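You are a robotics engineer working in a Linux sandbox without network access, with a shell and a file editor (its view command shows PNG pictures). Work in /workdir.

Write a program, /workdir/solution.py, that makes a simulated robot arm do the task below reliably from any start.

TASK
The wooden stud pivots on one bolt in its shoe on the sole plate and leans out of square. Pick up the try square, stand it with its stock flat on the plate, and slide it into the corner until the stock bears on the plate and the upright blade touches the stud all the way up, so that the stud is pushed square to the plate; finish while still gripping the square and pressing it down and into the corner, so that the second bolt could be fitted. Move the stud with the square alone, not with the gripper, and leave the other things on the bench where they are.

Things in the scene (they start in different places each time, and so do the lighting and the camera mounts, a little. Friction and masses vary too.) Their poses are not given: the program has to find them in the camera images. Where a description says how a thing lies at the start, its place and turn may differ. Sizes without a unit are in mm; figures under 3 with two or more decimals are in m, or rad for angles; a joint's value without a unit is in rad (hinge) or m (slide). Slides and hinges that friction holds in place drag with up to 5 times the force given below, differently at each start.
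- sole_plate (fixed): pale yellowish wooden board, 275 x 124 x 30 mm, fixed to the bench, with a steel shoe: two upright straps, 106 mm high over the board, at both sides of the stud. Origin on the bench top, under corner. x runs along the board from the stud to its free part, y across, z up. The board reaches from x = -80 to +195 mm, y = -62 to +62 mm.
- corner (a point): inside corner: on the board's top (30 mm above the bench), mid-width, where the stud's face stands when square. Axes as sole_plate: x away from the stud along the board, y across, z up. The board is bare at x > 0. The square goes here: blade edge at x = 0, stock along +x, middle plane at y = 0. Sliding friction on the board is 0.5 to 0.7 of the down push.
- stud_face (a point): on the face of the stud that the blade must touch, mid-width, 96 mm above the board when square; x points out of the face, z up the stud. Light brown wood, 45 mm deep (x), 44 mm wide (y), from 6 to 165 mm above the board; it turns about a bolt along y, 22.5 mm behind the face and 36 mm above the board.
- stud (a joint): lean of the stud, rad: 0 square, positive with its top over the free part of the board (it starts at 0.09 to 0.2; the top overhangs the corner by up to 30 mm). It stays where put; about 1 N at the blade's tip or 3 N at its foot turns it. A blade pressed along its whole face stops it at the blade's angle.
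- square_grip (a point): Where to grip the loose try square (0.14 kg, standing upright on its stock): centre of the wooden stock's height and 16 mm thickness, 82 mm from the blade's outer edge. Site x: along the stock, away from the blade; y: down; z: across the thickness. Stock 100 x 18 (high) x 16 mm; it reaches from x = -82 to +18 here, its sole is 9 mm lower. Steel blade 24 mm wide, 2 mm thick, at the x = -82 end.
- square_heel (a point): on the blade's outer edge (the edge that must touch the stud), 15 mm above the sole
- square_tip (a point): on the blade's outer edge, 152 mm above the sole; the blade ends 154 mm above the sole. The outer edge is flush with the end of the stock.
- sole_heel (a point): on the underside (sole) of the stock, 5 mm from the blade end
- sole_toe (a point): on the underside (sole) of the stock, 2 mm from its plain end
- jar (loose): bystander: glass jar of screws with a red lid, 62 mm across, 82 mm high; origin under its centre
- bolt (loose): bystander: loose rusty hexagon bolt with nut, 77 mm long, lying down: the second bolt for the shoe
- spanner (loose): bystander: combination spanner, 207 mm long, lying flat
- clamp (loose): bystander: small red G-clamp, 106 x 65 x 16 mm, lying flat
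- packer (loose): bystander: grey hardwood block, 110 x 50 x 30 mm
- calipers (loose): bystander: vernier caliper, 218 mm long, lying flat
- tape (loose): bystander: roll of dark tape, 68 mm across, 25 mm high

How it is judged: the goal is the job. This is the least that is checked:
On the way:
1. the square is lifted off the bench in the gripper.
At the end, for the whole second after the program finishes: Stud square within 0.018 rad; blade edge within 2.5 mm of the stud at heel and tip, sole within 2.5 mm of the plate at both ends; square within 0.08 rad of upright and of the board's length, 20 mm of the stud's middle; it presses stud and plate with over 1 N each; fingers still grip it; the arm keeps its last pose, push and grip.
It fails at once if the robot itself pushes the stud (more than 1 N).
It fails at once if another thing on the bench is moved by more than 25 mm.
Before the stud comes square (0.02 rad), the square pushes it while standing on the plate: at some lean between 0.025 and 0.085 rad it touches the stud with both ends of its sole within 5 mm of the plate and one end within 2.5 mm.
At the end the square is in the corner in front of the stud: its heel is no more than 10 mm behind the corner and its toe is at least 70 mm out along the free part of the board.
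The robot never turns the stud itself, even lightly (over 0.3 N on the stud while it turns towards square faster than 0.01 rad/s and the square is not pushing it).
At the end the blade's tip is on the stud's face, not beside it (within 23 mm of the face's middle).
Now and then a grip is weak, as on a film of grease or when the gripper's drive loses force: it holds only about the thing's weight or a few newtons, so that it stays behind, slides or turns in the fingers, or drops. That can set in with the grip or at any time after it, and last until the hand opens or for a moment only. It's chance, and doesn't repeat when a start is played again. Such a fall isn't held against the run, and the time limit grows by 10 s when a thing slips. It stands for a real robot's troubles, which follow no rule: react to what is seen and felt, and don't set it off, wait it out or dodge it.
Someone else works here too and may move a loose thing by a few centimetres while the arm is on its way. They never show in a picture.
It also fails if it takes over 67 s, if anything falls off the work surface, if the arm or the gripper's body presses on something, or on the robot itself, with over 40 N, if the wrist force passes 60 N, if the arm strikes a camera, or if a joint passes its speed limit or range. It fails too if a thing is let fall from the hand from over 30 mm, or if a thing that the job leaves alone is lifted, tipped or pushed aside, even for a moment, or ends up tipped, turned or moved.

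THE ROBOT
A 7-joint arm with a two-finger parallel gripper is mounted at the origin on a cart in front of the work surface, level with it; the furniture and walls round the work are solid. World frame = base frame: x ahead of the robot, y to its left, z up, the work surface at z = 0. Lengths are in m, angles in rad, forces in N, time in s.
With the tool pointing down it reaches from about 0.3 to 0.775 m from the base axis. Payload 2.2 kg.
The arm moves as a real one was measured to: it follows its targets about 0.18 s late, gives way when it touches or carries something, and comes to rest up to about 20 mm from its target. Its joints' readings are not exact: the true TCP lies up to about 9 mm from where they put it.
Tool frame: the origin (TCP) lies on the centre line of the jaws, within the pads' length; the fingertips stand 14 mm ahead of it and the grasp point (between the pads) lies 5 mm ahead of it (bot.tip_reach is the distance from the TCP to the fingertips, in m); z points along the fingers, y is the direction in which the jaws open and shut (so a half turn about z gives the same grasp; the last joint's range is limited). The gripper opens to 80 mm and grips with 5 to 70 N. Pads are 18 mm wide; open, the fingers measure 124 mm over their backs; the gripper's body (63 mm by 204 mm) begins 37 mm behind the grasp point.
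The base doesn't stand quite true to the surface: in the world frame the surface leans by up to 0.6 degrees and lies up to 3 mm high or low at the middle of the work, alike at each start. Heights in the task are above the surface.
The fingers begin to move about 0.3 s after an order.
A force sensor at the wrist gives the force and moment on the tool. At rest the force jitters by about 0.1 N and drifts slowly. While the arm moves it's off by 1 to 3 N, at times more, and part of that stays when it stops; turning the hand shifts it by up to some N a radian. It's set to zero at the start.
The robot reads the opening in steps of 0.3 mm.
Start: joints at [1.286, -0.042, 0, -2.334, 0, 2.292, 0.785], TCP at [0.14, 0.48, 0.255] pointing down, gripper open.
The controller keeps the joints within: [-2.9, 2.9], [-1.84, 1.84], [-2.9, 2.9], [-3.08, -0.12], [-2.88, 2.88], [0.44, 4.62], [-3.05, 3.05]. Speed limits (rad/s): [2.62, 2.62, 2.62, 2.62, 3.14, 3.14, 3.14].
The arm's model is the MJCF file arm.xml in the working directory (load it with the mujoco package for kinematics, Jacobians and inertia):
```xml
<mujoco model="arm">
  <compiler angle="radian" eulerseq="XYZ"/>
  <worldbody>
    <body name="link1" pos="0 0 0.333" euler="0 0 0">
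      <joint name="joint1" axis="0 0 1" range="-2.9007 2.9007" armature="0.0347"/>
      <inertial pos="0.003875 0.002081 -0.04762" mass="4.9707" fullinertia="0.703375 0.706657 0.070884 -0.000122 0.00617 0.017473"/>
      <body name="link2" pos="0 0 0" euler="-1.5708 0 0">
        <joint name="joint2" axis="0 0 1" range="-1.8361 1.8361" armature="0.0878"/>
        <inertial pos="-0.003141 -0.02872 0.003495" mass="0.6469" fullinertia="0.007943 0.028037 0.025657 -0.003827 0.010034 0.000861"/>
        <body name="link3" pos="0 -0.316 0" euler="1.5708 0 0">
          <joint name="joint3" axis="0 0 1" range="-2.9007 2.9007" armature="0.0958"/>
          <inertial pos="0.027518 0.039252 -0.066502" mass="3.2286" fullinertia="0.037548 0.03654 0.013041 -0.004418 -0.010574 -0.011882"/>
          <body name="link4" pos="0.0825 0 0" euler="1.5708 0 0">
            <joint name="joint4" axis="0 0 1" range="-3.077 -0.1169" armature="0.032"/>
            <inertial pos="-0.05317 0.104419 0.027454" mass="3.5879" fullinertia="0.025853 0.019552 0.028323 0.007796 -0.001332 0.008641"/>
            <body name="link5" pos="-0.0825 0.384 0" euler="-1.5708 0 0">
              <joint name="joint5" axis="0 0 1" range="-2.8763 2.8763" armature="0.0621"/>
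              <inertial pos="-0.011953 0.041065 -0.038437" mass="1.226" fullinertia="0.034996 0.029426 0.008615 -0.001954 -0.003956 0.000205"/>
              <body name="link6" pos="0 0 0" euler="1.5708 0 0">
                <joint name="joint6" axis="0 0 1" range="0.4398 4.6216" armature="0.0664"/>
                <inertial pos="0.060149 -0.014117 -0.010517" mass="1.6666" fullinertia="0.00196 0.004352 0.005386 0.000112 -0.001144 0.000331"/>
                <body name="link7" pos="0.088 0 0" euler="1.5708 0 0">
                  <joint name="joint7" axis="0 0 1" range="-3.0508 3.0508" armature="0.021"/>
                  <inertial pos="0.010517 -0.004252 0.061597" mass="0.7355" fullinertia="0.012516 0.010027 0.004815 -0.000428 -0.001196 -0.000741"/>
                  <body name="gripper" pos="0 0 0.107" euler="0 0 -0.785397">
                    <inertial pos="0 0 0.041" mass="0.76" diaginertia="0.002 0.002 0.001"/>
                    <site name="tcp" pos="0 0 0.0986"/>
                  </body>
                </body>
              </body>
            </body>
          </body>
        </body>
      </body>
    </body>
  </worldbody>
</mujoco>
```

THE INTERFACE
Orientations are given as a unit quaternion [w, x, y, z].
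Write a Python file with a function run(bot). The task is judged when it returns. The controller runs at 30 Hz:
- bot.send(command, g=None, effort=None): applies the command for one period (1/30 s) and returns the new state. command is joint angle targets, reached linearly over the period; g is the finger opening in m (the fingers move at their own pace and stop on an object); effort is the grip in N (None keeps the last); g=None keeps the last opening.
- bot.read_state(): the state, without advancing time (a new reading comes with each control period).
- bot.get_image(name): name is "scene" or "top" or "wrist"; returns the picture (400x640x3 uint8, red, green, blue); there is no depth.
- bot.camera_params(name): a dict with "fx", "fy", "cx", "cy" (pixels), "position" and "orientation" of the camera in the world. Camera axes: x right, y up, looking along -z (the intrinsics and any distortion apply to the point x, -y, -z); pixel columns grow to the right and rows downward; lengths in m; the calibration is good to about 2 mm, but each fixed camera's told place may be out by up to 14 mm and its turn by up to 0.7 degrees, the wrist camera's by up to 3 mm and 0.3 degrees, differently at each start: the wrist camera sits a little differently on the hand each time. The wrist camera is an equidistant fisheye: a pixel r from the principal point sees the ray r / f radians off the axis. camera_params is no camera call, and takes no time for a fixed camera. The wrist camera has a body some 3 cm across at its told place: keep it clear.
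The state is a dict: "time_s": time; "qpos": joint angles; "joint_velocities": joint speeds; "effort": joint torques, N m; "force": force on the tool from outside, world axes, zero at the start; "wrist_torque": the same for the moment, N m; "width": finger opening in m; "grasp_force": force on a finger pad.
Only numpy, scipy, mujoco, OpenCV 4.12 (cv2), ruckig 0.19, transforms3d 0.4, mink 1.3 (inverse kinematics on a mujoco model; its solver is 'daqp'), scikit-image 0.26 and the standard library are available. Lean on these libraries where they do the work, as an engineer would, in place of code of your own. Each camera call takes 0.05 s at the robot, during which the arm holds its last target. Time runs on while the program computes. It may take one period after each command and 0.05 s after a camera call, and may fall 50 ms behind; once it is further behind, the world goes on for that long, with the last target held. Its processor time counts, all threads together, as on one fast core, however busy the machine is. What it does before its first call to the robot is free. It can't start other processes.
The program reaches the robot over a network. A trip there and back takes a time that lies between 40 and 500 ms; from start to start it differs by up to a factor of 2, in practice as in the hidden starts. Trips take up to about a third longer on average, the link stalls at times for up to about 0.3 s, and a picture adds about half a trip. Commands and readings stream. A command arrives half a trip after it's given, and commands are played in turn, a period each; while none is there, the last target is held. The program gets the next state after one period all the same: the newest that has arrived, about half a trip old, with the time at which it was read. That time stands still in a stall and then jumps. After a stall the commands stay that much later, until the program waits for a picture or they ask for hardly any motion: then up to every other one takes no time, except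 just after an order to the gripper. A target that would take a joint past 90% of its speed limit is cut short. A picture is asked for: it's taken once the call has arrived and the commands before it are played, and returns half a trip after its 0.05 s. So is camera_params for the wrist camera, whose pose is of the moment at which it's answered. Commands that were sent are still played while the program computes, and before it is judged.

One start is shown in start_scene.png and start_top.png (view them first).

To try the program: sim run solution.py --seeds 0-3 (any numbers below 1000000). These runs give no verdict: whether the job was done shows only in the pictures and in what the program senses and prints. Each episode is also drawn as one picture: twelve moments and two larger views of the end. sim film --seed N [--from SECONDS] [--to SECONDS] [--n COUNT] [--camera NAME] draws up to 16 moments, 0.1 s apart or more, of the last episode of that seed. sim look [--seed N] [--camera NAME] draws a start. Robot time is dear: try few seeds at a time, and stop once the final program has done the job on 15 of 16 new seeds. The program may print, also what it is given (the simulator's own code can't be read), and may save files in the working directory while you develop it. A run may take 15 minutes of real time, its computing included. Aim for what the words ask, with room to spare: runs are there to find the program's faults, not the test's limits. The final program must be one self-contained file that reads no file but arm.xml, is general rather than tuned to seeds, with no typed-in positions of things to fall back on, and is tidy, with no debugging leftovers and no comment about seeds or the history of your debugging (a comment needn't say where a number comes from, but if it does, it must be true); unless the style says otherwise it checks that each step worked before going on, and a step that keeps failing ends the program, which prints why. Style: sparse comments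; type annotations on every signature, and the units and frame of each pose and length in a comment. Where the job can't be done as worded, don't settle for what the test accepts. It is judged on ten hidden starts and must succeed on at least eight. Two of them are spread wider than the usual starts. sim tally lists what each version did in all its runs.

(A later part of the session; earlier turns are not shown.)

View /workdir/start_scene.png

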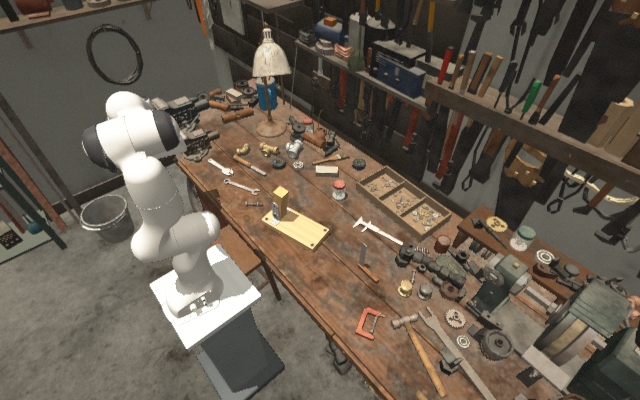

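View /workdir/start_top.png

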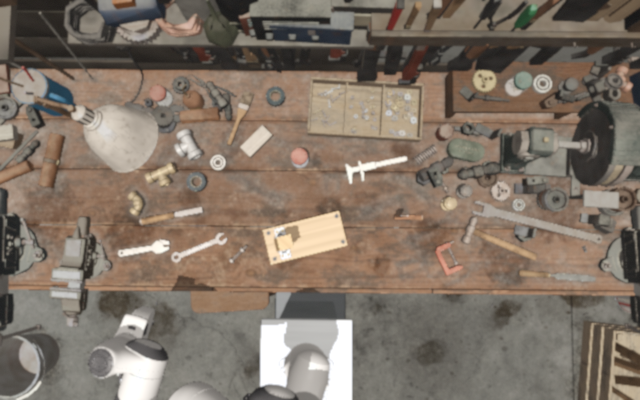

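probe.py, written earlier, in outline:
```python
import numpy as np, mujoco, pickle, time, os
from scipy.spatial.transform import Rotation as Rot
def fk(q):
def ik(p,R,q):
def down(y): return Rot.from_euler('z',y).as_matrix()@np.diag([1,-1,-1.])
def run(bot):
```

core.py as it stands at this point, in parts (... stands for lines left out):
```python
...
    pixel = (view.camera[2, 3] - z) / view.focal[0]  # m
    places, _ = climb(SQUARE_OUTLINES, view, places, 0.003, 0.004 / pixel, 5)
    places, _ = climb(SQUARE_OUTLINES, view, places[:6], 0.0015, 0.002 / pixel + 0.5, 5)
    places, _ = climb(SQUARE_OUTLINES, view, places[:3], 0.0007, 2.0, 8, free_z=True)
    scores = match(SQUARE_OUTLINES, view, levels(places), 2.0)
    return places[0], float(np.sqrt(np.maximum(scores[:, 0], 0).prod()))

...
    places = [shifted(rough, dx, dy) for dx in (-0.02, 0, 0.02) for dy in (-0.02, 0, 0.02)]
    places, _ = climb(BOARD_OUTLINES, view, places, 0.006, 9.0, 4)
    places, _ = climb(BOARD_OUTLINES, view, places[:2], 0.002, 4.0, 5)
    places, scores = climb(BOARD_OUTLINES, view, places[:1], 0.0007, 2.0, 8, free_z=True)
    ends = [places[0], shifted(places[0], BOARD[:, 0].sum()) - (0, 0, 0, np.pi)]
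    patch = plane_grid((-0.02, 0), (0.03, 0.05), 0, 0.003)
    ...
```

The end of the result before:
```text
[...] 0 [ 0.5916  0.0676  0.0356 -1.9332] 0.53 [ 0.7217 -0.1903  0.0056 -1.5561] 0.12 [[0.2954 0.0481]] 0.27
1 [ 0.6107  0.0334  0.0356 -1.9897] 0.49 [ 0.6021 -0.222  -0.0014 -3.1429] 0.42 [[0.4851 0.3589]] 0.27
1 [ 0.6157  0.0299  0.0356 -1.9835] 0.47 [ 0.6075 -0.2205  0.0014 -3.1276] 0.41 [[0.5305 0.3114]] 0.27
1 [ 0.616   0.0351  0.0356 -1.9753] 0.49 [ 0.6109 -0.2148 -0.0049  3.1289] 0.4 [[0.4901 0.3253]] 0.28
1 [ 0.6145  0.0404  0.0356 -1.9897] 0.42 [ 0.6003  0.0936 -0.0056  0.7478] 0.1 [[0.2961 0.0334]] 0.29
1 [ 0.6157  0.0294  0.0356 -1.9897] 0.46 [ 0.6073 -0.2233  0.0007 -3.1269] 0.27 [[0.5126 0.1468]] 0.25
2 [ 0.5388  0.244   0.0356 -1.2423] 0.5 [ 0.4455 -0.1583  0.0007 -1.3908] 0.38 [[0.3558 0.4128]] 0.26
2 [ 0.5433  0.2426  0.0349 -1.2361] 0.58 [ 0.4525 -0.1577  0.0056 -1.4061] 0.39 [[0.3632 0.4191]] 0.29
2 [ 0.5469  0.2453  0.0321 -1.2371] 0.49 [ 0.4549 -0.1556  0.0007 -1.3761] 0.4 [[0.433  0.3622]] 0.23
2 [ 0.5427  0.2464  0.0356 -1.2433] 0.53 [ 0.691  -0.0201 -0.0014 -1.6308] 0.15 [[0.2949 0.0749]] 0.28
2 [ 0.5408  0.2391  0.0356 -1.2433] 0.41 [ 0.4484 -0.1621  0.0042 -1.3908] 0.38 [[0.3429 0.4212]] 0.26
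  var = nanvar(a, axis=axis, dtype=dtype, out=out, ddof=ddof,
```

```bash
cd /workdir; python - <<'E'
s=open('core.py').read()
s=s.replace("0.0007, 2.0, 8, free_z=True)\n    ends","0.0007, 2.0, 8)\n    ends")
open('core.py','w').write(s)
E
cat > arm.py <<'E'


# ---------------------------------------------------------------- arm

def tool(place: Array) -> Array:
    """Pose of the tool pointing down, with its TCP and x axis at a place."""
    return level(place) @ np.diag([1.0, -1, -1, 1])


def camera_pose(params: dict) -> Array:
    turn = Rotation.from_quat(params["orientation"], scalar_first=True)
    return pose(params["position"], turn.as_rotvec()) @ np.diag([1.0, -1, -1, 1])


def middle_yaw(place: Array) -> float:
    """Hand yaw that puts the last joint mid-range at this place."""
    return np.arctan2(place[1], place[0]) + np.pi / 4


def within_turn(place: Array) -> Array:
    """The same place with the yaw that the last joint can best reach."""
    return np.r_[place[:3], wrap(place[3], middle_yaw(place))]


class Arm:
    """Moves the downward hand between places, offsetting its targets for the arm's lag, friction and give."""

    def __init__(self, bot: Any) -> None:
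        self.model = mujoco.MjModel.from_xml_path("arm.xml")
        self.data = mujoco.MjData(self.model)
        self.bot = bot
        self.state = bot.read_state()
        self.wrenches: deque = deque(maxlen=5)
        self.q = np.array(self.state["qpos"])
        self.velocity, self.drag = np.zeros(7), np.zeros(7)
        self.trim = np.zeros(4)
        self.place = self.reached(middle_yaw(self.hand()[:3, 3]))
        self.lens = bot.camera_params("wrist")
        self.mount = np.linalg.inv(self.hand()) @ camera_pose(self.lens)  # camera in the tool frame

    def kinematics(self, q: Array) -> tuple[Array, Array]:
        """Tool pose and its Jacobian (world axes)."""
        self.data.qpos[:] = q
        mujoco.mj_fwdPosition(self.model, self.data)
        out, jacobian = np.eye(4), np.zeros((6, 7))
        out[:3, :3], out[:3, 3] = self.data.site_xmat[0].reshape(3, 3), self.data.site_xpos[0]
        mujoco.mj_jacSite(self.model, self.data, jacobian[:3], jacobian[3:], 0)
        return out, jacobian

    def hand(self) -> Array:
        """Tool pose by the joint readings."""
        return self.kinematics(self.state["qpos"])[0]

    def reached(self, near_yaw: float | None = None) -> Array:
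        """Place of the hand by the joint readings."""
        hand = self.hand()
        yaw = np.arctan2(hand[1, 0], hand[0, 0])
        return np.r_[hand[:3, 3], wrap(yaw, self.place[3] if near_yaw is None else near_yaw)]

    def wrench(self) -> Array:
        """Smoothed force and moment on the tool, world axes."""
        return np.mean(self.wrenches, 0)

    def solve(self, place: Array) -> Array:
        """Joints for a place; the elbow swings aside when the last joint nears its stop."""
        q, goal = self.q.copy(), tool(place)
        turn = middle_yaw(place) - place[3]
        swing = -np.sign(turn) * 0.1 * np.logaddexp(0, (abs(turn) - 2.75) / 0.1) / 0.75
        q[0], q[2] = q[0] + q[2] - swing, swing
        free = [0, 1, 3, 4, 5, 6]
        for _ in range(4):
            now, jacobian = self.kinematics(q)
            twist = Rotation.from_matrix(goal[:3, :3] @ now[:3, :3].T).as_rotvec()
            part = jacobian[:, free]
            error = np.r_[goal[:3, 3] - now[:3, 3], twist]
            q[free] += np.linalg.solve(part.T @ part + 1e-5 * np.eye(6), part.T @ error)
        return q

    def step(self, place: Array, push: Any = np.zeros(6), **grip: float) -> None:
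        """One period towards a place, exerting a wrench (world axes, at the TCP)."""
        before = np.clip(self.q, Q_MIN, Q_MAX)
        self.place, self.q = place, self.solve(place + self.trim)
        q = np.clip(self.q, Q_MIN, Q_MAX)
        velocity = 0.5 * self.velocity + 0.5 * (q - before) / DT
        acceleration, self.velocity = (velocity - self.velocity) / DT, velocity
        self.drag = np.clip(self.drag + (q - before) / 0.001, -1, 1)
        jacobian, flange, inertia = self.kinematics(q)[1], np.zeros((6, 7)), np.zeros(7)
        mujoco.mj_jacBody(self.model, self.data, flange[:3], flange[3:], self.model.nbody - 1)
        mujoco.mj_mulM(self.model, self.data, inertia, acceleration)
        torque = (jacobian.T @ push + SAG * flange[2] + FRICTION * self.drag + inertia
                  + (JOINT_D + flange.T @ FLANGE_D @ flange) @ velocity)
        target = q + np.linalg.solve(JOINT_K + flange.T @ FLANGE_K @ flange, torque)
        self.state = self.bot.send(np.clip(target, Q_MIN - 0.04, Q_MAX + 0.04), **grip)
        self.wrenches.append(np.r_[self.state["force"], self.state["wrist_torque"]])

    def hold(self, seconds: float, **grip: float) -> None:
        for _ in range(round(seconds / DT)):
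            self.step(self.place, **grip)

    def rest(self) -> None:
        """Wait until the readings show the arm standing still."""
        self.hold(0.2)
        for _ in range(30):
            if np.abs(self.state["joint_velocities"]).max() < 0.015:
                break
            self.step(self.place)

    def move(self, *goals: Array, speed: float = 0.3, **grip: float) -> None:
        """Move in straight lines through places at about a mean speed (m/s), rounding the corners."""
        start, legs, end = self.place, [], 0.0
        for a, b in zip((start, *goals), goals):
            length = np.linalg.norm((b - a)[:3])
            turn = abs(middle_yaw(b) - b[3] - middle_yaw(a) + a[3])
            span = max(0.35 + length / speed, 0.35 + turn / 1.35, turn / 1.15)
            begin = end - 0.35 * min(span, legs[-1][1]) if legs else 0.0
            legs.append((begin, span, b - a))
            end = begin + span
        for t in np.arange(DT, end + DT, DT):
            self.step(start + sum(ease((t - begin) / span) * change for begin, span, change in legs), **grip)
        self.rest()

    def settle(self, tolerance: float) -> None:
        """Trim the targets until the TCP is within a tolerance (m) of its place."""
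        for _ in range(3):
            error = (self.place - self.reached()) * (1, 1, 1, 0)
            if np.linalg.norm(error) < tolerance:
                break
            for _ in range(6):
                self.trim += error / 6
                self.step(self.place)
            self.rest()

    def touch(self, lowest: float, speed: float = 0.03) -> bool:
        """Sink until the tool bears on something; False if the TCP gets down to lowest (world z, m)."""
        free = self.wrench()[2]
        while self.place[2] > lowest - 0.012:
            self.step(shifted(self.place, dz=-speed * DT))
            if self.state["force"][2] - free > 2.5:
                self.hold(0.3)
                if self.wrench()[2] - free > 2.5:
                    return True
        return False

    def look(self) -> View:
        """A wrist picture from the standing arm, with the hand blanked out."""
        image = self.bot.get_image("wrist")
        self.state = self.bot.read_state()
        view = View(image, self.lens, self.hand() @ self.mount, fisheye=True)
        gap = self.state["width"] / 2
        finger = np.array([[-0.011, gap, -0.035], [0.011, gap + 0.022, 0.015]])  # tool frame
        view.hide([PALM, finger, finger * (1, -1, 1)], self.hand())
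        return view
E
cat > task.py <<'E'


def run(bot: Any) -> None:
    arm = Arm(bot)
    params = bot.camera_params("top")
    rough = spot_board(View(bot.get_image("top"), params, camera_pose(params), False))
    mid = shifted(rough, BOARD[:, 0].mean())
    arm.move(np.array([mid[0] + 0.0, mid[1], 0.32, 0.0]), speed=0.4)
    view = arm.look()
    board, sb = fit_board(view, rough)
    square, ss = find_square(view, (0.52, 0), (0.26, 0.6), 0, 12)
    print("board", board, sb, square, ss)
    arm.move(np.array([0.52, mid[1] - 0.35, 0.32, 0.0]), speed=0.4)
    view = arm.look()
    s2, ss2 = find_square(view, (0.52, 0), (0.26, 0.6), 0, 12)
    print(s2, ss2)
    if ss2 > ss: square = s2
    square[2] = 0
    arm.move(within_turn(shifted(square, 0.095, 0, 0.21)), g=0.05)
    square, ss = find_square(arm.look(), shifted(square, .05)[:2], (0.11, 0.11), 0, 3)
    print("hover", square, ss, arm.reached() - arm.place)
    square[2] = 0
    square[3] = wrap(square[3], arm.place[3])
    arm.move(shifted(square, 0.095, 0, 0.07), speed=0.2)
    square, ss = find_square(arm.look(), shifted(square, .05)[:2], (0.11, 0.11), 0, 3)
    print("low", square, ss, arm.reached() - arm.place)
    square[3] = wrap(square[3], arm.place[3])
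    square[2] = 0
    arm.move(shifted(square, 0.080, 0, 0.032), speed=0.15)
    print(arm.touch(0.0), arm.reached(), arm.reached() - arm.place, arm.wrench())
    z = arm.reached()[2] - bot.tip_reach
    square[2] = z
    arm.move(shifted(square, 0.080, 0, bot.tip_reach + 0.004))
    print(arm.reached() - arm.place)
    arm.settle(0.0015)
    print(arm.reached() - arm.place, arm.trim)
    arm.look()
    arm.hold(1.0, g=0.0, effort=70)
    arm.look()
    print(arm.state["width"], arm.state["grasp_force"], arm.wrench())
    arm.move(shifted(arm.place, dz=0.05), speed=0.12)
    arm.look()
    print("lift", arm.wrench())
    h = bot.tip_reach + 0.004
    arm.move(within_turn(shifted(board, 0.130, 0, h + 0.02)), speed=0.2)
    b2, sb = fit_board(arm.look(), board)
    print("over", b2, sb, arm.wrench(), arm.reached() - arm.place)
    arm.settle(0.002)
    print(arm.touch(0.025), arm.reached(), arm.wrench())
    arm.look()
    p0 = arm.place.copy(); p1 = p0.copy(); p1[2] = arm.reached()[2]
    R = level(p0)[:3, :3]
    def W(fx, fz, my): return np.r_[R @ (-fx, 0, -fz), R @ (0, -my, 0)]
    for i in range(30):
        u = ease(i / 29); arm.step(p0 + u * (p1 - p0), W(0, 15 * u, 0.4 * u))
    for i in range(90):
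        arm.step(shifted(p1, -0.05 * ease(i / 89)), W(11 * ease(i / 15), 15, 0.4))
    for i in range(60):
        arm.step(arm.place, W(11 + 14 * ease(i / 40), 15, 0.4))
    arm.look()
    print("end", np.linalg.inv(level(board)) @ arm.hand(), arm.wrench())
E
cat > wrap.py <<'E'


import pickle, traceback, zlib
np.set_printoptions(precision=4, suppress=True, linewidth=200)
_run = run
class _Spy:
    def __init__(s, b): s.b = b; s.tip_reach = b.tip_reach; s.log = []; s.shots = []; s.par = {}
    def read_state(s): return s.b.read_state()
    def camera_params(s, n): s.par[n] = s.b.camera_params(n); return s.par[n]
    def send(s, c, **k):
        st = s.b.send(c, **k); s.log.append((np.array(c), st, _ARM[0].place.copy(), k)); return st
    def get_image(s, n):
        im = s.b.get_image(n); st = s.b.read_state(); c = dict(s.par[n])
        if n == 'wrist':
            T = _ARM[0].kinematics(st['qpos'])[0] @ _ARM[0].mount @ np.diag([1., -1, -1, 1])
            c['position'] = T[:3, 3]; c['orientation'] = Rotation.from_matrix(T[:3, :3]).as_quat(scalar_first=True)
        s.shots.append((n, im, c, st)); return im
_ARM = []
_init = Arm.__init__
def _i(self, b): _ARM[:] = [self]; _init(self, b)
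Arm.__init__ = _i
import builtins
def print(*a): builtins.print(f"[{_ARM[0].state['time_s']:.1f}]" if _ARM else '', *a)
def run(bot):
    spy = _Spy(bot)
    try: _run(spy)
    except Exception: builtins.print(traceback.format_exc())
    name = f"data/r{zlib.crc32(spy.par['top']['position'].tobytes()) % 100000}.pkl"
    builtins.print(name); pickle.dump((spy.log, spy.shots), open(name, 'wb'))
E
cat core.py arm.py task.py wrap.py > dev.py; sim run dev.py --seeds 1,3
```

```text
seed 1: ran (24.37 s, 0.8 s of it while the program computed)
  peaks (forces smoothed over 0.04 s; joint_speed as a share of its limit): {'wrist_N': 24.56, 'joint_speed': 0.6}
  printed:
    numpy/lib/_nanfunctions_impl.py:2015: RuntimeWarning: Degrees of freedom <= 0 for slice.
      var = nanvar(a, axis=axis, dtype=dtype, out=out, ddof=ddof,
    [2.2] board [ 0.5347  0.2464  0.03   -1.2433] 0.40214427981779655 [ 0.4427 -0.1524  0.     -1.3908] 0.36058300879700994
    [4.1] [ 0.4148  0.2853 -0.0028  0.9634] 0.23008754186776778
    [5.9] hover [ 0.4567 -0.1541 -0.0021 -1.3914] 0.40086765795682755 [ 0.0003 -0.     -0.0032 -0.0264]
    [7.5] low [ 0.4544 -0.1506 -0.0035 -1.3901] 0.21978041265133394 [ 0.0029 -0.0005 -0.0047 -0.0144]
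    [9.2] True [ 0.4695 -0.228   0.0202 -1.3899] [0.0008 0.0013 0.0042 0.0002] [-6.1015  3.366   8.0079  0.6045  0.8339  0.1125]
    [9.8] [ 0.0005  0.0015 -0.0002  0.0002]
    [10.2] [-0.0001  0.0008 -0.0003 -0.0003] [-0.0005 -0.0015  0.0002  0.    ]
    [11.6] 0.015552 68.79097175784409 [-0.6239  0.7429 -0.5812 -0.0366 -0.1005 -0.0205]
    [12.7] lift [-0.8847  0.9327 -1.3045 -0.0672 -0.0866 -0.0176]
    [15.3] over [ 0.5337  0.2471  0.03   -1.2433] 0.37907653671572916 [-0.9689  0.6003 -1.4192 -0.0335 -0.0988 -0.0173] [ 0.0002 -0.0008 -0.0039 -0.0003]
    [16.7] True [ 0.5764  0.1231  0.054  -1.2429] [-1.4975  0.7263  1.0569  0.0809  0.0783  0.0166]
    [23.0] end [[ 1.      0.0079  0.0022  0.072 ]
     [ 0.0079 -1.     -0.002  -0.0016]
     [ 0.0022  0.0021 -1.      0.0235]
     [ 0.      0.      0.      1.    ]] [  6.1343 -18.6811  13.2981  -3.9281  -1.5006   0.1147]
    data/r58643.pkl
seed 3: ran (23.62 s, 0.67 s of it while the program computed)
  peaks (forces smoothed over 0.04 s; joint_speed as a share of its limit): {'wrist_N': 25.05, 'joint_speed': 0.54}; upsets: ['try_square was moved 25 mm at 3.1 s']
  printed:
    numpy/lib/_nanfunctions_impl.py:2015: RuntimeWarning: Degrees of freedom <= 0 for slice.
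      var = nanvar(a, axis=axis, dtype=dtype, out=out, ddof=ddof,
    [2.1] board [ 0.4356  0.1792  0.03   -1.4567] 0.35991906152265346 [ 0.5548 -0.173   0.     -0.4636] 0.3889098258359652
    [4.0] [ 0.5494 -0.147   0.0049 -0.4489] 0.4005789099821259
    [5.6] hover [ 0.5434 -0.1403 -0.0028 -0.4489] 0.4353343517364159 [ 0.0075  0.0003 -0.0036 -0.0187]
    [7.1] low [ 0.5416 -0.1392 -0.0021 -0.4636] 0.21008884711726114 [ 0.0033 -0.0001 -0.0025 -0.0131]
    [8.9] True [ 0.614  -0.1749  0.02   -0.4641] [ 0.0009  0.0001  0.006  -0.0005] [-4.4996  0.7258  6.7953  0.2604  0.9002  0.0231]
    [9.6] [ 0.0005  0.0002 -0.0001 -0.0005]
    [9.6] [ 0.0005  0.0002 -0.0001 -0.0005] [0. 0. 0. 0.]
    [10.9] 0.015552 69.52244639396667 [-0.0331 -0.333   0.1276 -0.0035 -0.0567 -0.0074]
    [12.1] lift [ 0.123  -0.312  -1.4917 -0.0267 -0.0889 -0.0056]
    [14.2] over [ 0.4304  0.18    0.03   -1.4496] 0.38480067084310576 [-0.4247 -0.2573 -1.3944 -0.0478 -0.0948 -0.0027] [-0.0019  0.0006 -0.0032 -0.0106]
    [15.8] True [ 0.4538  0.0511  0.0531 -1.4542] [-1.8218 -0.6818  6.9016  0.2516  0.3542  0.0576]
    [22.3] end [[ 1.      0.0096  0.0008  0.0736]
     [ 0.0096 -1.      0.0018  0.0011]
     [ 0.0008 -0.0018 -1.      0.023 ]
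     [ 0.      0.      0.      1.    ]] [  2.7158 -21.2995  13.3018  -4.0527  -0.6709   0.0961]
    data/r25638.pkl
seed 1 drawn, picture: /workdir/pics/film_5_1.png
seed 3 drawn, picture: /workdir/pics/film_5_3.png
2 run
```

View /workdir/pics/film_5_1.png

```bash
cd /workdir; cat > sh.py <<'E'
import sys,pickle,cv2,numpy as np
log,sh=pickle.load(open(f'data/r{sys.argv[1]}.pkl','rb'))
idx=eval(sys.argv[2]) if len(sys.argv)>2 else range(1,len(sh))
I=[]
for i in idx:
    im=np.ascontiguousarray(sh[i][1][...,::-1]); cv2.putText(im,f"{i} t={sh[i][3]['time_s']:.1f}",(5,15),0,.5,(0,255,255)); I.append(im)
while len(I)%3: I.append(I[0]*0)
cv2.imwrite('m.png',np.vstack([np.hstack(I[i:i+3]) for i in range(0,len(I),3)]))
E
python sh.py 58643
cat > lg.py <<'E'
import sys,pickle,numpy as np
from probe import *
np.set_printoptions(precision=2,suppress=True,linewidth=220)
log,sh=pickle.load(open(f'data/r{sys.argv[1]}.pkl','rb'))
a,b,n=map(float,sys.argv[2:5])
for c,s,pl,k in log[::int(n)]:
    if a<=s['time_s']<=b:
        p,R=fk(s['qpos']); Rz=Rot.from_euler('z',pl[3]).as_matrix()
        print(f"{s['time_s']:.2f}",'ref',pl[:3]*1e3,'err',Rz.T@(p-pl[:3])*1e3,'rot',Rot.from_matrix(Rz.T@R@np.diag([1,-1,-1])).as_rotvec()*100,'F',Rz.T@s['force'],'M',Rz.T@s['wrist_torque'],round(s['width']*1e3,1),round(s['grasp_force']))
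E
python lg.py 58643 7 24 5
```

View /workdir/m.png

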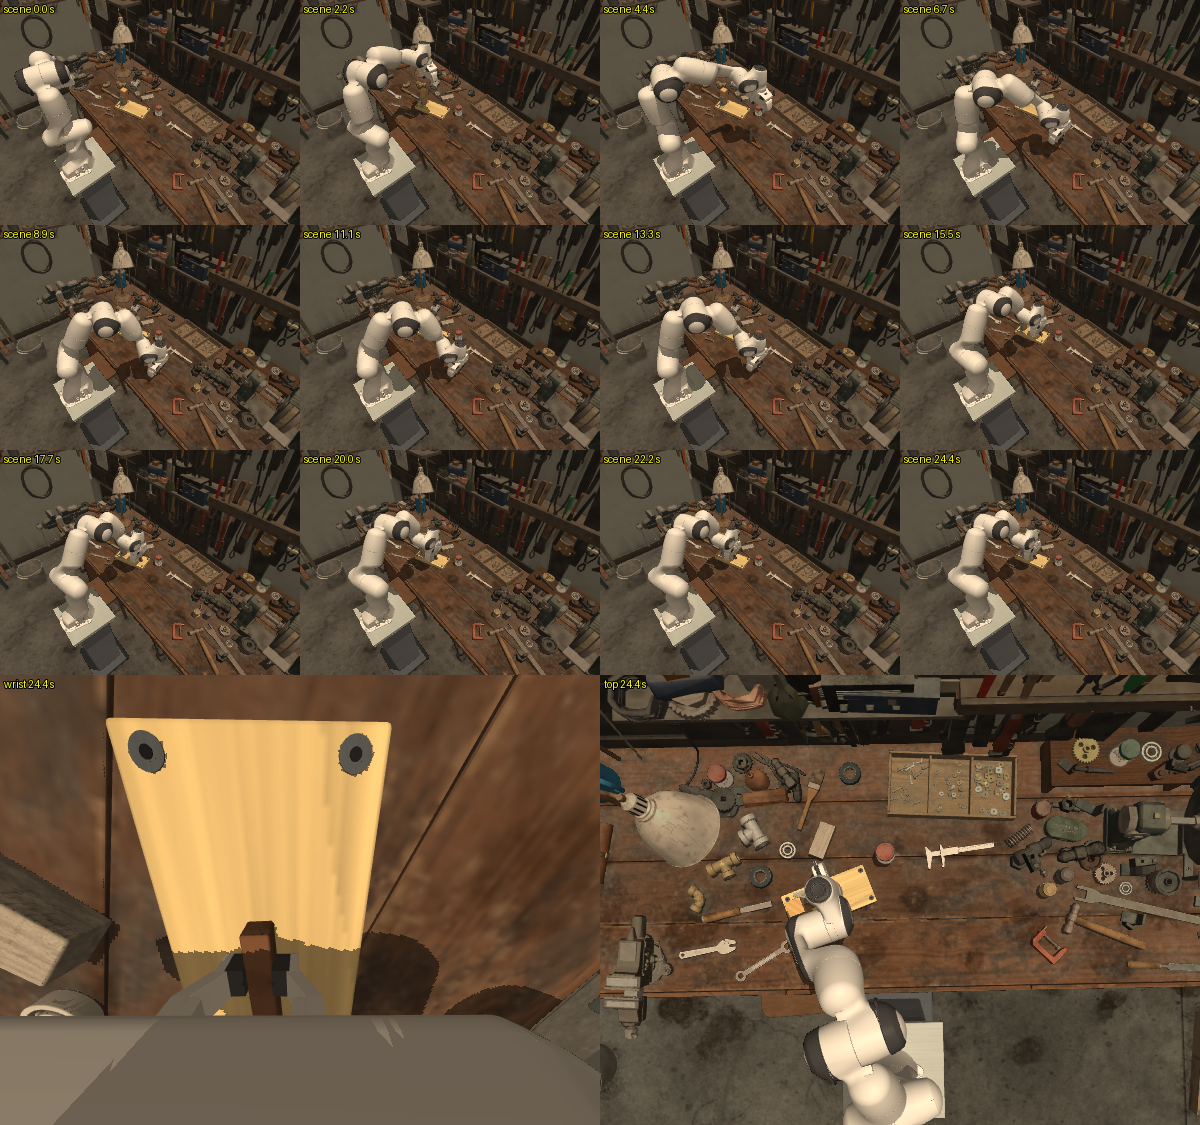

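```text
7.17 ref [ 473.69 -247.57   70.  ] err [ 0.11  1.56 -5.77] rot [ 0.08 -0.22 -1.44] F [-1.36 -1.16 -0.12] M [ 0.03 -0.01 -0.01] 50.1 0
7.62 ref [ 473.68 -247.54   69.95] err [ 1.08  2.81 -4.68] rot [ 0.33 -0.41 -1.44] F [-1.11 -0.92 -0.02] M [ 0.06 -0.03 -0.01] 50.1 0
7.78 ref [ 472.78 -244.2    62.97] err [4.51 3.13 2.29] rot [ 0.33 -0.41 -1.45] F [-0.94 -0.84  0.16] M [ 0.06 -0.04 -0.02] 50.1 0
7.95 ref [ 470.49 -235.78   45.44] err [ 9.03  2.65 14.62] rot [ 0.19 -0.3  -1.03] F [-0.54 -0.06  1.34] M [ 0.07 -0.09 -0.02] 50.1 0
8.11 ref [ 468.89 -229.88   33.15] err [4.8  0.65 9.21] rot [ 0.14 -0.27 -0.24] F [-1.39 -0.79 -0.06] M [ 0.06 -0.02 -0.01] 50.1 0
8.27 ref [ 468.74 -229.33   32.  ] err [-1.74 -0.31 -3.78] rot [ 0.05 -0.21  0.  ] F [-1.58 -1.09 -1.07] M [ 0.06  0.02 -0.02] 50.1 0
8.44 ref [ 468.74 -229.33   31.  ] err [-2.03 -0.19 -3.77] rot [ 0.12 -0.27  0.02] F [-1.06 -0.94 -0.04] M [ 0.05 -0.02 -0.02] 50.1 0
8.61 ref [ 468.74 -229.33   26.  ] err [-2.07 -0.24  1.  ] rot [ 0.11 -0.26  0.02] F [-1.17 -0.87  0.27] M [ 0.06 -0.04 -0.01] 50.1 0
8.78 ref [ 468.74 -229.33   21.  ] err [-1.6   0.39  3.12] rot [ 0.13 -0.28  0.02] F [-1.   -0.59 -0.01] M [ 0.07 -0.04 -0.02] 50.1 0
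8.94 ref [ 468.74 -229.33   16.  ] err [-1.21  0.91  4.07] rot [ 0.18 -0.32  0.02] F [ -7.53 -10.14  26.17] M [-0.97  1.53  0.23] 50.1 15
9.11 ref [ 468.74 -229.33   16.  ] err [-1.14  1.01  4.17] rot [ 0.23 -0.36  0.02] F [-4.38 -5.49  8.41] M [-0.72  0.76  0.11] 49.8 4
9.27 ref [ 468.74 -229.33   16.05] err [-1.14  1.01  4.14] rot [ 0.23 -0.36  0.02] F [-4.47 -5.34  7.95] M [-0.71  0.74  0.11] 49.8 4
9.44 ref [ 468.74 -229.33   20.55] err [-1.13  1.01 -0.36] rot [ 0.23 -0.36  0.02] F [-4.43 -5.49  7.87] M [-0.71  0.74  0.11] 49.8 4
9.61 ref [ 468.74 -229.33   24.18] err [-1.03  1.16 -2.47] rot [ 0.32 -0.42  0.02] F [-1.12 -0.81 -0.14] M [ 0.07 -0.04 -0.01] 50.1 0
9.78 ref [ 468.74 -229.33   24.19] err [-1.22  0.91 -0.06] rot [ 0.32 -0.42  0.02] F [-0.86 -0.54  0.17] M [ 0.08 -0.05 -0.02] 50.1 0
9.94 ref [ 468.74 -229.33   24.19] err [-1.49  0.55 -0.3 ] rot [ 0.26 -0.37  0.02] F [-1.09 -0.83 -0.11] M [ 0.07 -0.03 -0.02] 50.1 0
10.11 ref [ 468.74 -229.33   24.19] err [-1.42  0.5  -0.31] rot [ 0.25 -0.38  0.01] F [-1.16 -0.8   0.13] M [ 0.07 -0.02 -0.02] 50.1 0
10.43 ref [ 468.74 -229.33   24.19] err [-0.61 -0.09 -0.3 ] rot [ 0.25 -0.38 -0.06] F [-1.01 -0.66  0.04] M [ 0.07 -0.04 -0.01] 50.1 0
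10.59 ref [ 468.74 -229.33   24.19] err [-0.61 -0.1  -0.31] rot [ 0.25 -0.38 -0.06] F [-0.98 -0.71 -0.08] M [ 0.06 -0.04 -0.01] 50.1 0
10.77 ref [ 468.74 -229.33   24.19] err [-0.61 -0.09 -0.3 ] rot [ 0.25 -0.38 -0.06] F [-0.88 -0.61 -0.06] M [ 0.07 -0.03 -0.01] 49.8 0
10.93 ref [ 468.74 -229.33   24.19] err [-0.61 -0.1  -0.31] rot [ 0.25 -0.38 -0.06] F [-0.92 -0.66  0.  ] M [ 0.06 -0.03 -0.02] 37.4 0
11.10 ref [ 468.74 -229.33   24.19] err [-0.57 -0.13 -0.31] rot [ 0.25 -0.38 -0.06] F [-0.91 -0.91  0.28] M [ 0.02 -0.04 -0.02] 20.2 0
11.26 ref [ 468.74 -229.33   24.19] err [-0.49 -0.2  -0.28] rot [ 0.25 -0.37 -0.05] F [-0.89 -0.53 -0.48] M [ 0.09 -0.07 -0.02] 15.6 69
11.58 ref [ 468.74 -229.33   24.22] err [-0.49 -0.2  -0.32] rot [ 0.25 -0.37 -0.06] F [-0.82 -0.42 -0.52] M [ 0.1  -0.05 -0.02] 15.6 69
11.75 ref [ 468.74 -229.33   29.95] err [-0.49 -0.19 -6.04] rot [ 0.25 -0.37 -0.05] F [-0.93 -0.46 -0.64] M [ 0.1  -0.05 -0.02] 15.6 69
11.92 ref [ 468.74 -229.33   47.15] err [ -0.51  -0.21 -20.02] rot [ 0.15 -0.3  -0.06] F [-1.17 -0.67 -2.26] M [ 0.06 -0.08 -0.02] 15.6 69
12.08 ref [ 468.74 -229.33   65.74] err [ -0.19   0.27 -21.72] rot [ 0.11 -0.25 -0.06] F [-1.   -0.23 -2.78] M [ 0.08 -0.09 -0.01] 15.6 69
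12.26 ref [ 468.74 -229.33   73.9 ] err [ 0.03  0.63 -7.01] rot [ 0.21 -0.31 -0.07] F [-1.5  -0.49 -0.56] M [ 0.08 -0.08 -0.01] 15.6 69
12.42 ref [ 468.74 -229.33   74.19] err [-0.35  0.14  0.94] rot [ 0.25 -0.33 -0.07] F [-0.83 -0.79 -0.44] M [ 0.07 -0.08 -0.02] 15.6 69
12.58 ref [ 468.74 -229.33   74.19] err [-1.52 -1.47 -0.28] rot [-0.06 -0.1  -0.07] F [-1.29 -0.74 -1.46] M [ 0.06 -0.07 -0.02] 15.6 69
12.92 ref [ 469.16 -227.95   74.16] err [-0.42 -2.37 -0.44] rot [-0.1  -0.07 -0.13] F [-1.15 -0.78 -1.17] M [ 0.07 -0.08 -0.02] 15.6 69
13.08 ref [ 471.71 -219.61   74.  ] err [ 7.08 -6.28 -0.31] rot [-0.11 -0.07 -0.43] F [-0.9  -0.99 -1.28] M [ 0.05 -0.13 -0.02] 15.6 69
13.25 ref [ 477.54 -200.56   73.65] err [ 18.33 -11.99  -0.52] rot [-0.12 -0.06 -0.83] F [-0.59 -0.44 -1.16] M [ 0.03 -0.18 -0.01] 15.6 69
13.42 ref [ 486.87 -170.     73.08] err [ 27.9  -16.83  -1.45] rot [-0.04 -0.11 -1.22] F [ 0.14 -1.43 -1.81] M [ 0.03 -0.18 -0.01] 15.6 69
13.58 ref [ 499.26 -129.46   72.32] err [ 34.74 -21.    -2.18] rot [-0.06 -0.1  -1.52] F [-0.31 -1.87 -1.59] M [ 0.04 -0.16 -0.02] 15.6 69
13.75 ref [513.74 -82.08  71.44] err [ 38.45 -24.79  -1.59] rot [-0.03 -0.12 -1.72] F [-0.01 -0.3  -1.1 ] M [ 0.01 -0.11 -0.01] 15.6 69
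13.93 ref [529.03 -32.06  70.5 ] err [ 37.02 -24.68  -1.69] rot [ 0.2  -0.21 -1.68] F [-0.93 -0.72 -1.18] M [ 0.07 -0.1  -0.01] 15.6 69
14.08 ref [543.73  16.05  69.6 ] err [ 36.66 -25.15  -2.34] rot [ 0.22 -0.21 -1.71] F [-0.55  0.17 -1.42] M [ 0.08 -0.08 -0.01] 15.6 69
14.25 ref [556.54  57.96  68.82] err [ 30.9  -21.97  -2.88] rot [ 0.21 -0.2  -1.48] F [-0.58 -0.72 -0.09] M [ 0.09 -0.05 -0.02] 15.6 69
14.42 ref [566.42  90.3   68.22] err [ 22.95 -16.79  -3.22] rot [ 0.21 -0.19 -1.11] F [-1.72 -0.48 -1.9 ] M [ 0.13 -0.   -0.02] 15.6 69
14.58 ref [572.82 111.24  67.82] err [ 14.85 -11.01  -3.6 ] rot [ 0.19 -0.18 -0.7 ] F [-2.16 -0.37 -1.68] M [ 0.11 -0.02 -0.02] 15.6 69
14.75 ref [575.86 121.17  67.64] err [ 6.85 -4.93 -3.83] rot [ 0.16 -0.18 -0.3 ] F [-1.32 -0.03 -1.8 ] M [ 0.12 -0.01 -0.01] 15.6 69
14.91 ref [576.5  123.28  67.6 ] err [ 1.3  -0.82 -3.92] rot [ 0.14 -0.18 -0.01] F [-1.42 -0.35 -1.32] M [ 0.11 -0.02 -0.02] 15.6 69
15.09 ref [576.5  123.29  67.6 ] err [ 0.44 -0.05 -3.92] rot [ 0.11 -0.2   0.02] F [-0.76 -0.74 -1.31] M [ 0.07 -0.06 -0.02] 15.6 69
15.46 ref [576.5  123.29  67.6 ] err [ 0.81 -0.11 -3.92] rot [ 0.1  -0.23 -0.03] F [-0.79 -0.7  -1.4 ] M [ 0.08 -0.07 -0.02] 15.6 69
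15.63 ref [576.5  123.29  67.6 ] err [ 0.6   0.06 -2.5 ] rot [ 0.08 -0.22  0.  ] F [-0.87 -0.92 -1.84] M [ 0.07 -0.07 -0.02] 15.6 69
15.79 ref [576.5  123.29  67.6 ] err [0.27 0.51 0.91] rot [ 0.11 -0.22  0.03] F [-1.21 -0.52 -1.14] M [ 0.08 -0.06 -0.02] 15.6 69
15.96 ref [576.5  123.29  63.6 ] err [0.21 0.05 4.78] rot [ 0.03 -0.21  0.03] F [-1.09 -0.82 -1.49] M [ 0.07 -0.06 -0.02] 15.6 69
16.12 ref [576.5  123.29  58.6 ] err [ 0.13 -0.68  6.31] rot [-0.08 -0.2   0.03] F [-0.86 -0.83 -1.58] M [ 0.08 -0.06 -0.02] 15.6 69
16.30 ref [576.5  123.29  53.6 ] err [ 0.05 -1.38  4.5 ] rot [-0.13 -0.2   0.04] F [-1.38 -0.53 -1.55] M [ 0.08 -0.07 -0.01] 15.6 69
16.46 ref [576.5  123.29  49.6 ] err [ 0.11 -1.21  4.26] rot [-0.07 -0.22  0.03] F [-1.03 -0.93  1.42] M [0.03 0.11 0.01] 15.6 69
16.62 ref [576.5  123.29  49.6 ] err [ 0.17 -0.34  4.33] rot [ 0.14 -0.24  0.04] F [-1.22 -1.29  1.  ] M [-0.08  0.12  0.02] 15.6 69
16.95 ref [576.5  123.29  49.6 ] err [ 0.18 -0.16  4.37] rot [ 0.18 -0.25  0.04] F [-0.83 -1.23  1.08] M [-0.02  0.05  0.01] 15.6 69
17.12 ref [576.5  123.29  49.88] err [ 0.18 -0.17  4.09] rot [ 0.18 -0.25  0.04] F [-0.85 -1.08  1.  ] M [-0.02  0.05  0.01] 15.6 69
17.28 ref [576.5  123.29  50.83] err [ 0.18 -0.16  3.13] rot [ 0.18 -0.25  0.04] F [-0.89 -0.99  1.09] M [-0.02  0.06  0.  ] 15.6 69
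17.46 ref [576.5  123.29  52.21] err [ 0.16 -0.34  1.69] rot [ 0.1  -0.24  0.04] F [-0.77 -0.04  1.32] M [ 0.2   0.04 -0.06] 15.6 69
17.62 ref [576.5  123.29  53.39] err [ 0.11 -0.75  0.26] rot [-0.04 -0.22  0.03] F [-0.87  1.02  4.81] M [ 0.47  0.06 -0.06] 15.6 69
17.78 ref [576.5  123.29  53.93] err [ 0.09 -0.95 -0.41] rot [-0.08 -0.22  0.01] F [-0.77  2.11  8.1 ] M [ 0.68  0.04 -0.06] 15.6 69
17.95 ref [576.5  123.29  53.97] err [ 0.08 -1.   -0.49] rot [-0.09 -0.21  0.  ] F [-0.77  2.54  8.82] M [ 0.79  0.04 -0.06] 15.6 69
18.12 ref [576.46 123.42  53.97] err [ 0.23 -1.01 -0.49] rot [-0.09 -0.22  0.  ] F [-0.65  2.59  8.88] M [ 0.8   0.03 -0.06] 15.6 69
18.28 ref [576.25 124.03  53.97] err [ 0.61 -1.05 -0.54] rot [-0.11 -0.21 -0.03] F [ 2.66  0.61 11.96] M [ 0.35 -0.66 -0.03] 15.6 69
18.46 ref [575.8  125.35  53.97] err [-2.04 -1.04 -0.56] rot [-0.16 -0.21  0.26] F [ 3.9  -0.63 13.59] M [ 0.12 -0.84 -0.01] 15.6 69
18.62 ref [575.07 127.52  53.97] err [-9.51 -1.01 -0.55] rot [-0.27 -0.19  0.77] F [ 3.12 -0.61 13.24] M [ 0.13 -0.73 -0.01] 15.6 69
18.79 ref [574.05 130.53  53.97] err [-11.55  -1.13  -0.54] rot [-0.34 -0.19  0.96] F [ 2.93 -0.33 13.29] M [ 0.17 -0.74 -0.01] 15.6 69
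18.95 ref [572.76 134.3   53.97] err [-9.28 -1.23 -0.54] rot [-0.37 -0.18  0.92] F [ 3.52 -0.13 13.18] M [ 0.16 -0.78 -0.01] 15.6 69
19.12 ref [571.27 138.69  53.97] err [-7.84 -1.33 -0.54] rot [-0.35 -0.19  0.88] F [ 3.73 -0.71 13.12] M [ 0.13 -0.79  0.  ] 15.6 69
19.29 ref [569.64 143.48  53.97] err [-7.68 -1.41 -0.53] rot [-0.32 -0.19  0.89] F [ 3.4  -0.11 12.99] M [ 0.13 -0.77 -0.  ] 15.6 69
19.45 ref [567.95 148.46  53.97] err [-7.62 -1.48 -0.52] rot [-0.31 -0.19  0.9 ] F [ 3.62 -0.51 13.48] M [ 0.13 -0.76 -0.01] 15.6 69
19.62 ref [566.29 153.35  53.97] err [-7.79 -1.53 -0.52] rot [-0.3  -0.2   0.91] F [ 3.16 -0.71 13.49] M [ 0.12 -0.75 -0.01] 15.6 69
19.78 ref [564.74 157.93  53.97] err [-7.68 -1.56 -0.52] rot [-0.28 -0.2   0.89] F [ 4.67 -0.38 13.46] M [ 0.12 -0.94  0.  ] 15.6 69
19.94 ref [563.36 161.97  53.97] err [-6.64 -1.56 -0.51] rot [-0.25 -0.2   0.82] F [ 4.32 -0.46 13.27] M [ 0.12 -0.96  0.01] 15.6 69
20.12 ref [562.23 165.3   53.97] err [-7.28 -1.55 -0.5 ] rot [-0.23 -0.21  0.8 ] F [ 3.9  -0.6  13.31] M [ 0.12 -0.93 -0.  ] 15.6 69
20.29 ref [561.38 167.81  53.97] err [-8.65 -1.54 -0.5 ] rot [-0.22 -0.21  0.82] F [ 3.97 -0.38 13.12] M [ 0.12 -0.92  0.  ] 15.6 69
20.44 ref [560.82 169.46  53.97] err [-8.41 -1.53 -0.5 ] rot [-0.2  -0.22  0.78] F [ 5.88 -0.3  13.26] M [ 0.11 -1.31  0.03] 15.6 69
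20.62 ref [560.52 170.33  53.97] err [-7.49 -1.54 -0.5 ] rot [-0.2  -0.22  0.76] F [ 5.88 -0.46 13.21] M [ 0.11 -1.29  0.05] 15.6 69
20.78 ref [560.43 170.62  53.97] err [-7.19 -1.53 -0.49] rot [-0.2  -0.22  0.74] F [ 6.05 -0.41 13.23] M [ 0.11 -1.31  0.05] 15.6 69
20.96 ref [560.42 170.63  53.97] err [-7.17 -1.53 -0.5 ] rot [-0.2  -0.22  0.74] F [ 5.98 -0.35 13.12] M [ 0.11 -1.32  0.05] 15.6 69
21.12 ref [560.42 170.63  53.97] err [-7.18 -1.53 -0.5 ] rot [-0.2  -0.22  0.74] F [ 6.09 -0.39 13.17] M [ 0.11 -1.32  0.05] 15.6 69
21.28 ref [560.42 170.63  53.97] err [-7.2  -1.53 -0.5 ] rot [-0.2  -0.22  0.75] F [ 6.52 -0.38 13.28] M [ 0.11 -1.41  0.05] 15.6 69
21.45 ref [560.42 170.63  53.97] err [-7.28 -1.53 -0.5 ] rot [-0.2  -0.22  0.75] F [ 7.99 -0.42 13.29] M [ 0.11 -1.74  0.06] 15.6 69
21.62 ref [560.42 170.63  53.97] err [-7.42 -1.54 -0.5 ] rot [-0.2  -0.22  0.77] F [10.59 -0.42 13.35] M [ 0.12 -2.3   0.07] 15.6 69
21.78 ref [560.42 170.63  53.97] err [-7.61 -1.54 -0.5 ] rot [-0.2  -0.22  0.77] F [13.8  -0.28 13.2 ] M [ 0.14 -2.97  0.08] 15.6 69
21.95 ref [560.42 170.63  53.97] err [-7.79 -1.55 -0.51] rot [-0.2  -0.22  0.78] F [16.76 -0.23 13.23] M [ 0.15 -3.59  0.1 ] 15.6 69
22.12 ref [560.42 170.63  53.97] err [-7.91 -1.55 -0.51] rot [-0.2  -0.22  0.79] F [18.68 -0.22 13.23] M [ 0.15 -4.    0.11] 15.6 69
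22.28 ref [560.42 170.63  53.97] err [-7.96 -1.55 -0.51] rot [-0.21 -0.22  0.79] F [19.6  -0.19 13.23] M [ 0.15 -4.18  0.11] 15.6 69
22.45 ref [560.42 170.63  53.97] err [-7.96 -1.56 -0.51] rot [-0.21 -0.22  0.79] F [19.69 -0.18 13.17] M [ 0.16 -4.2   0.11] 15.6 69
22.62 ref [560.42 170.63  53.97] err [-7.96 -1.55 -0.51] rot [-0.21 -0.22  0.79] F [19.62 -0.13 13.29] M [ 0.15 -4.2   0.11] 15.6 69
22.78 ref [560.42 170.63  53.97] err [-7.96 -1.55 -0.51] rot [-0.2  -0.22  0.79] F [19.67 -0.24 13.3 ] M [ 0.16 -4.2   0.12] 15.6 69
```

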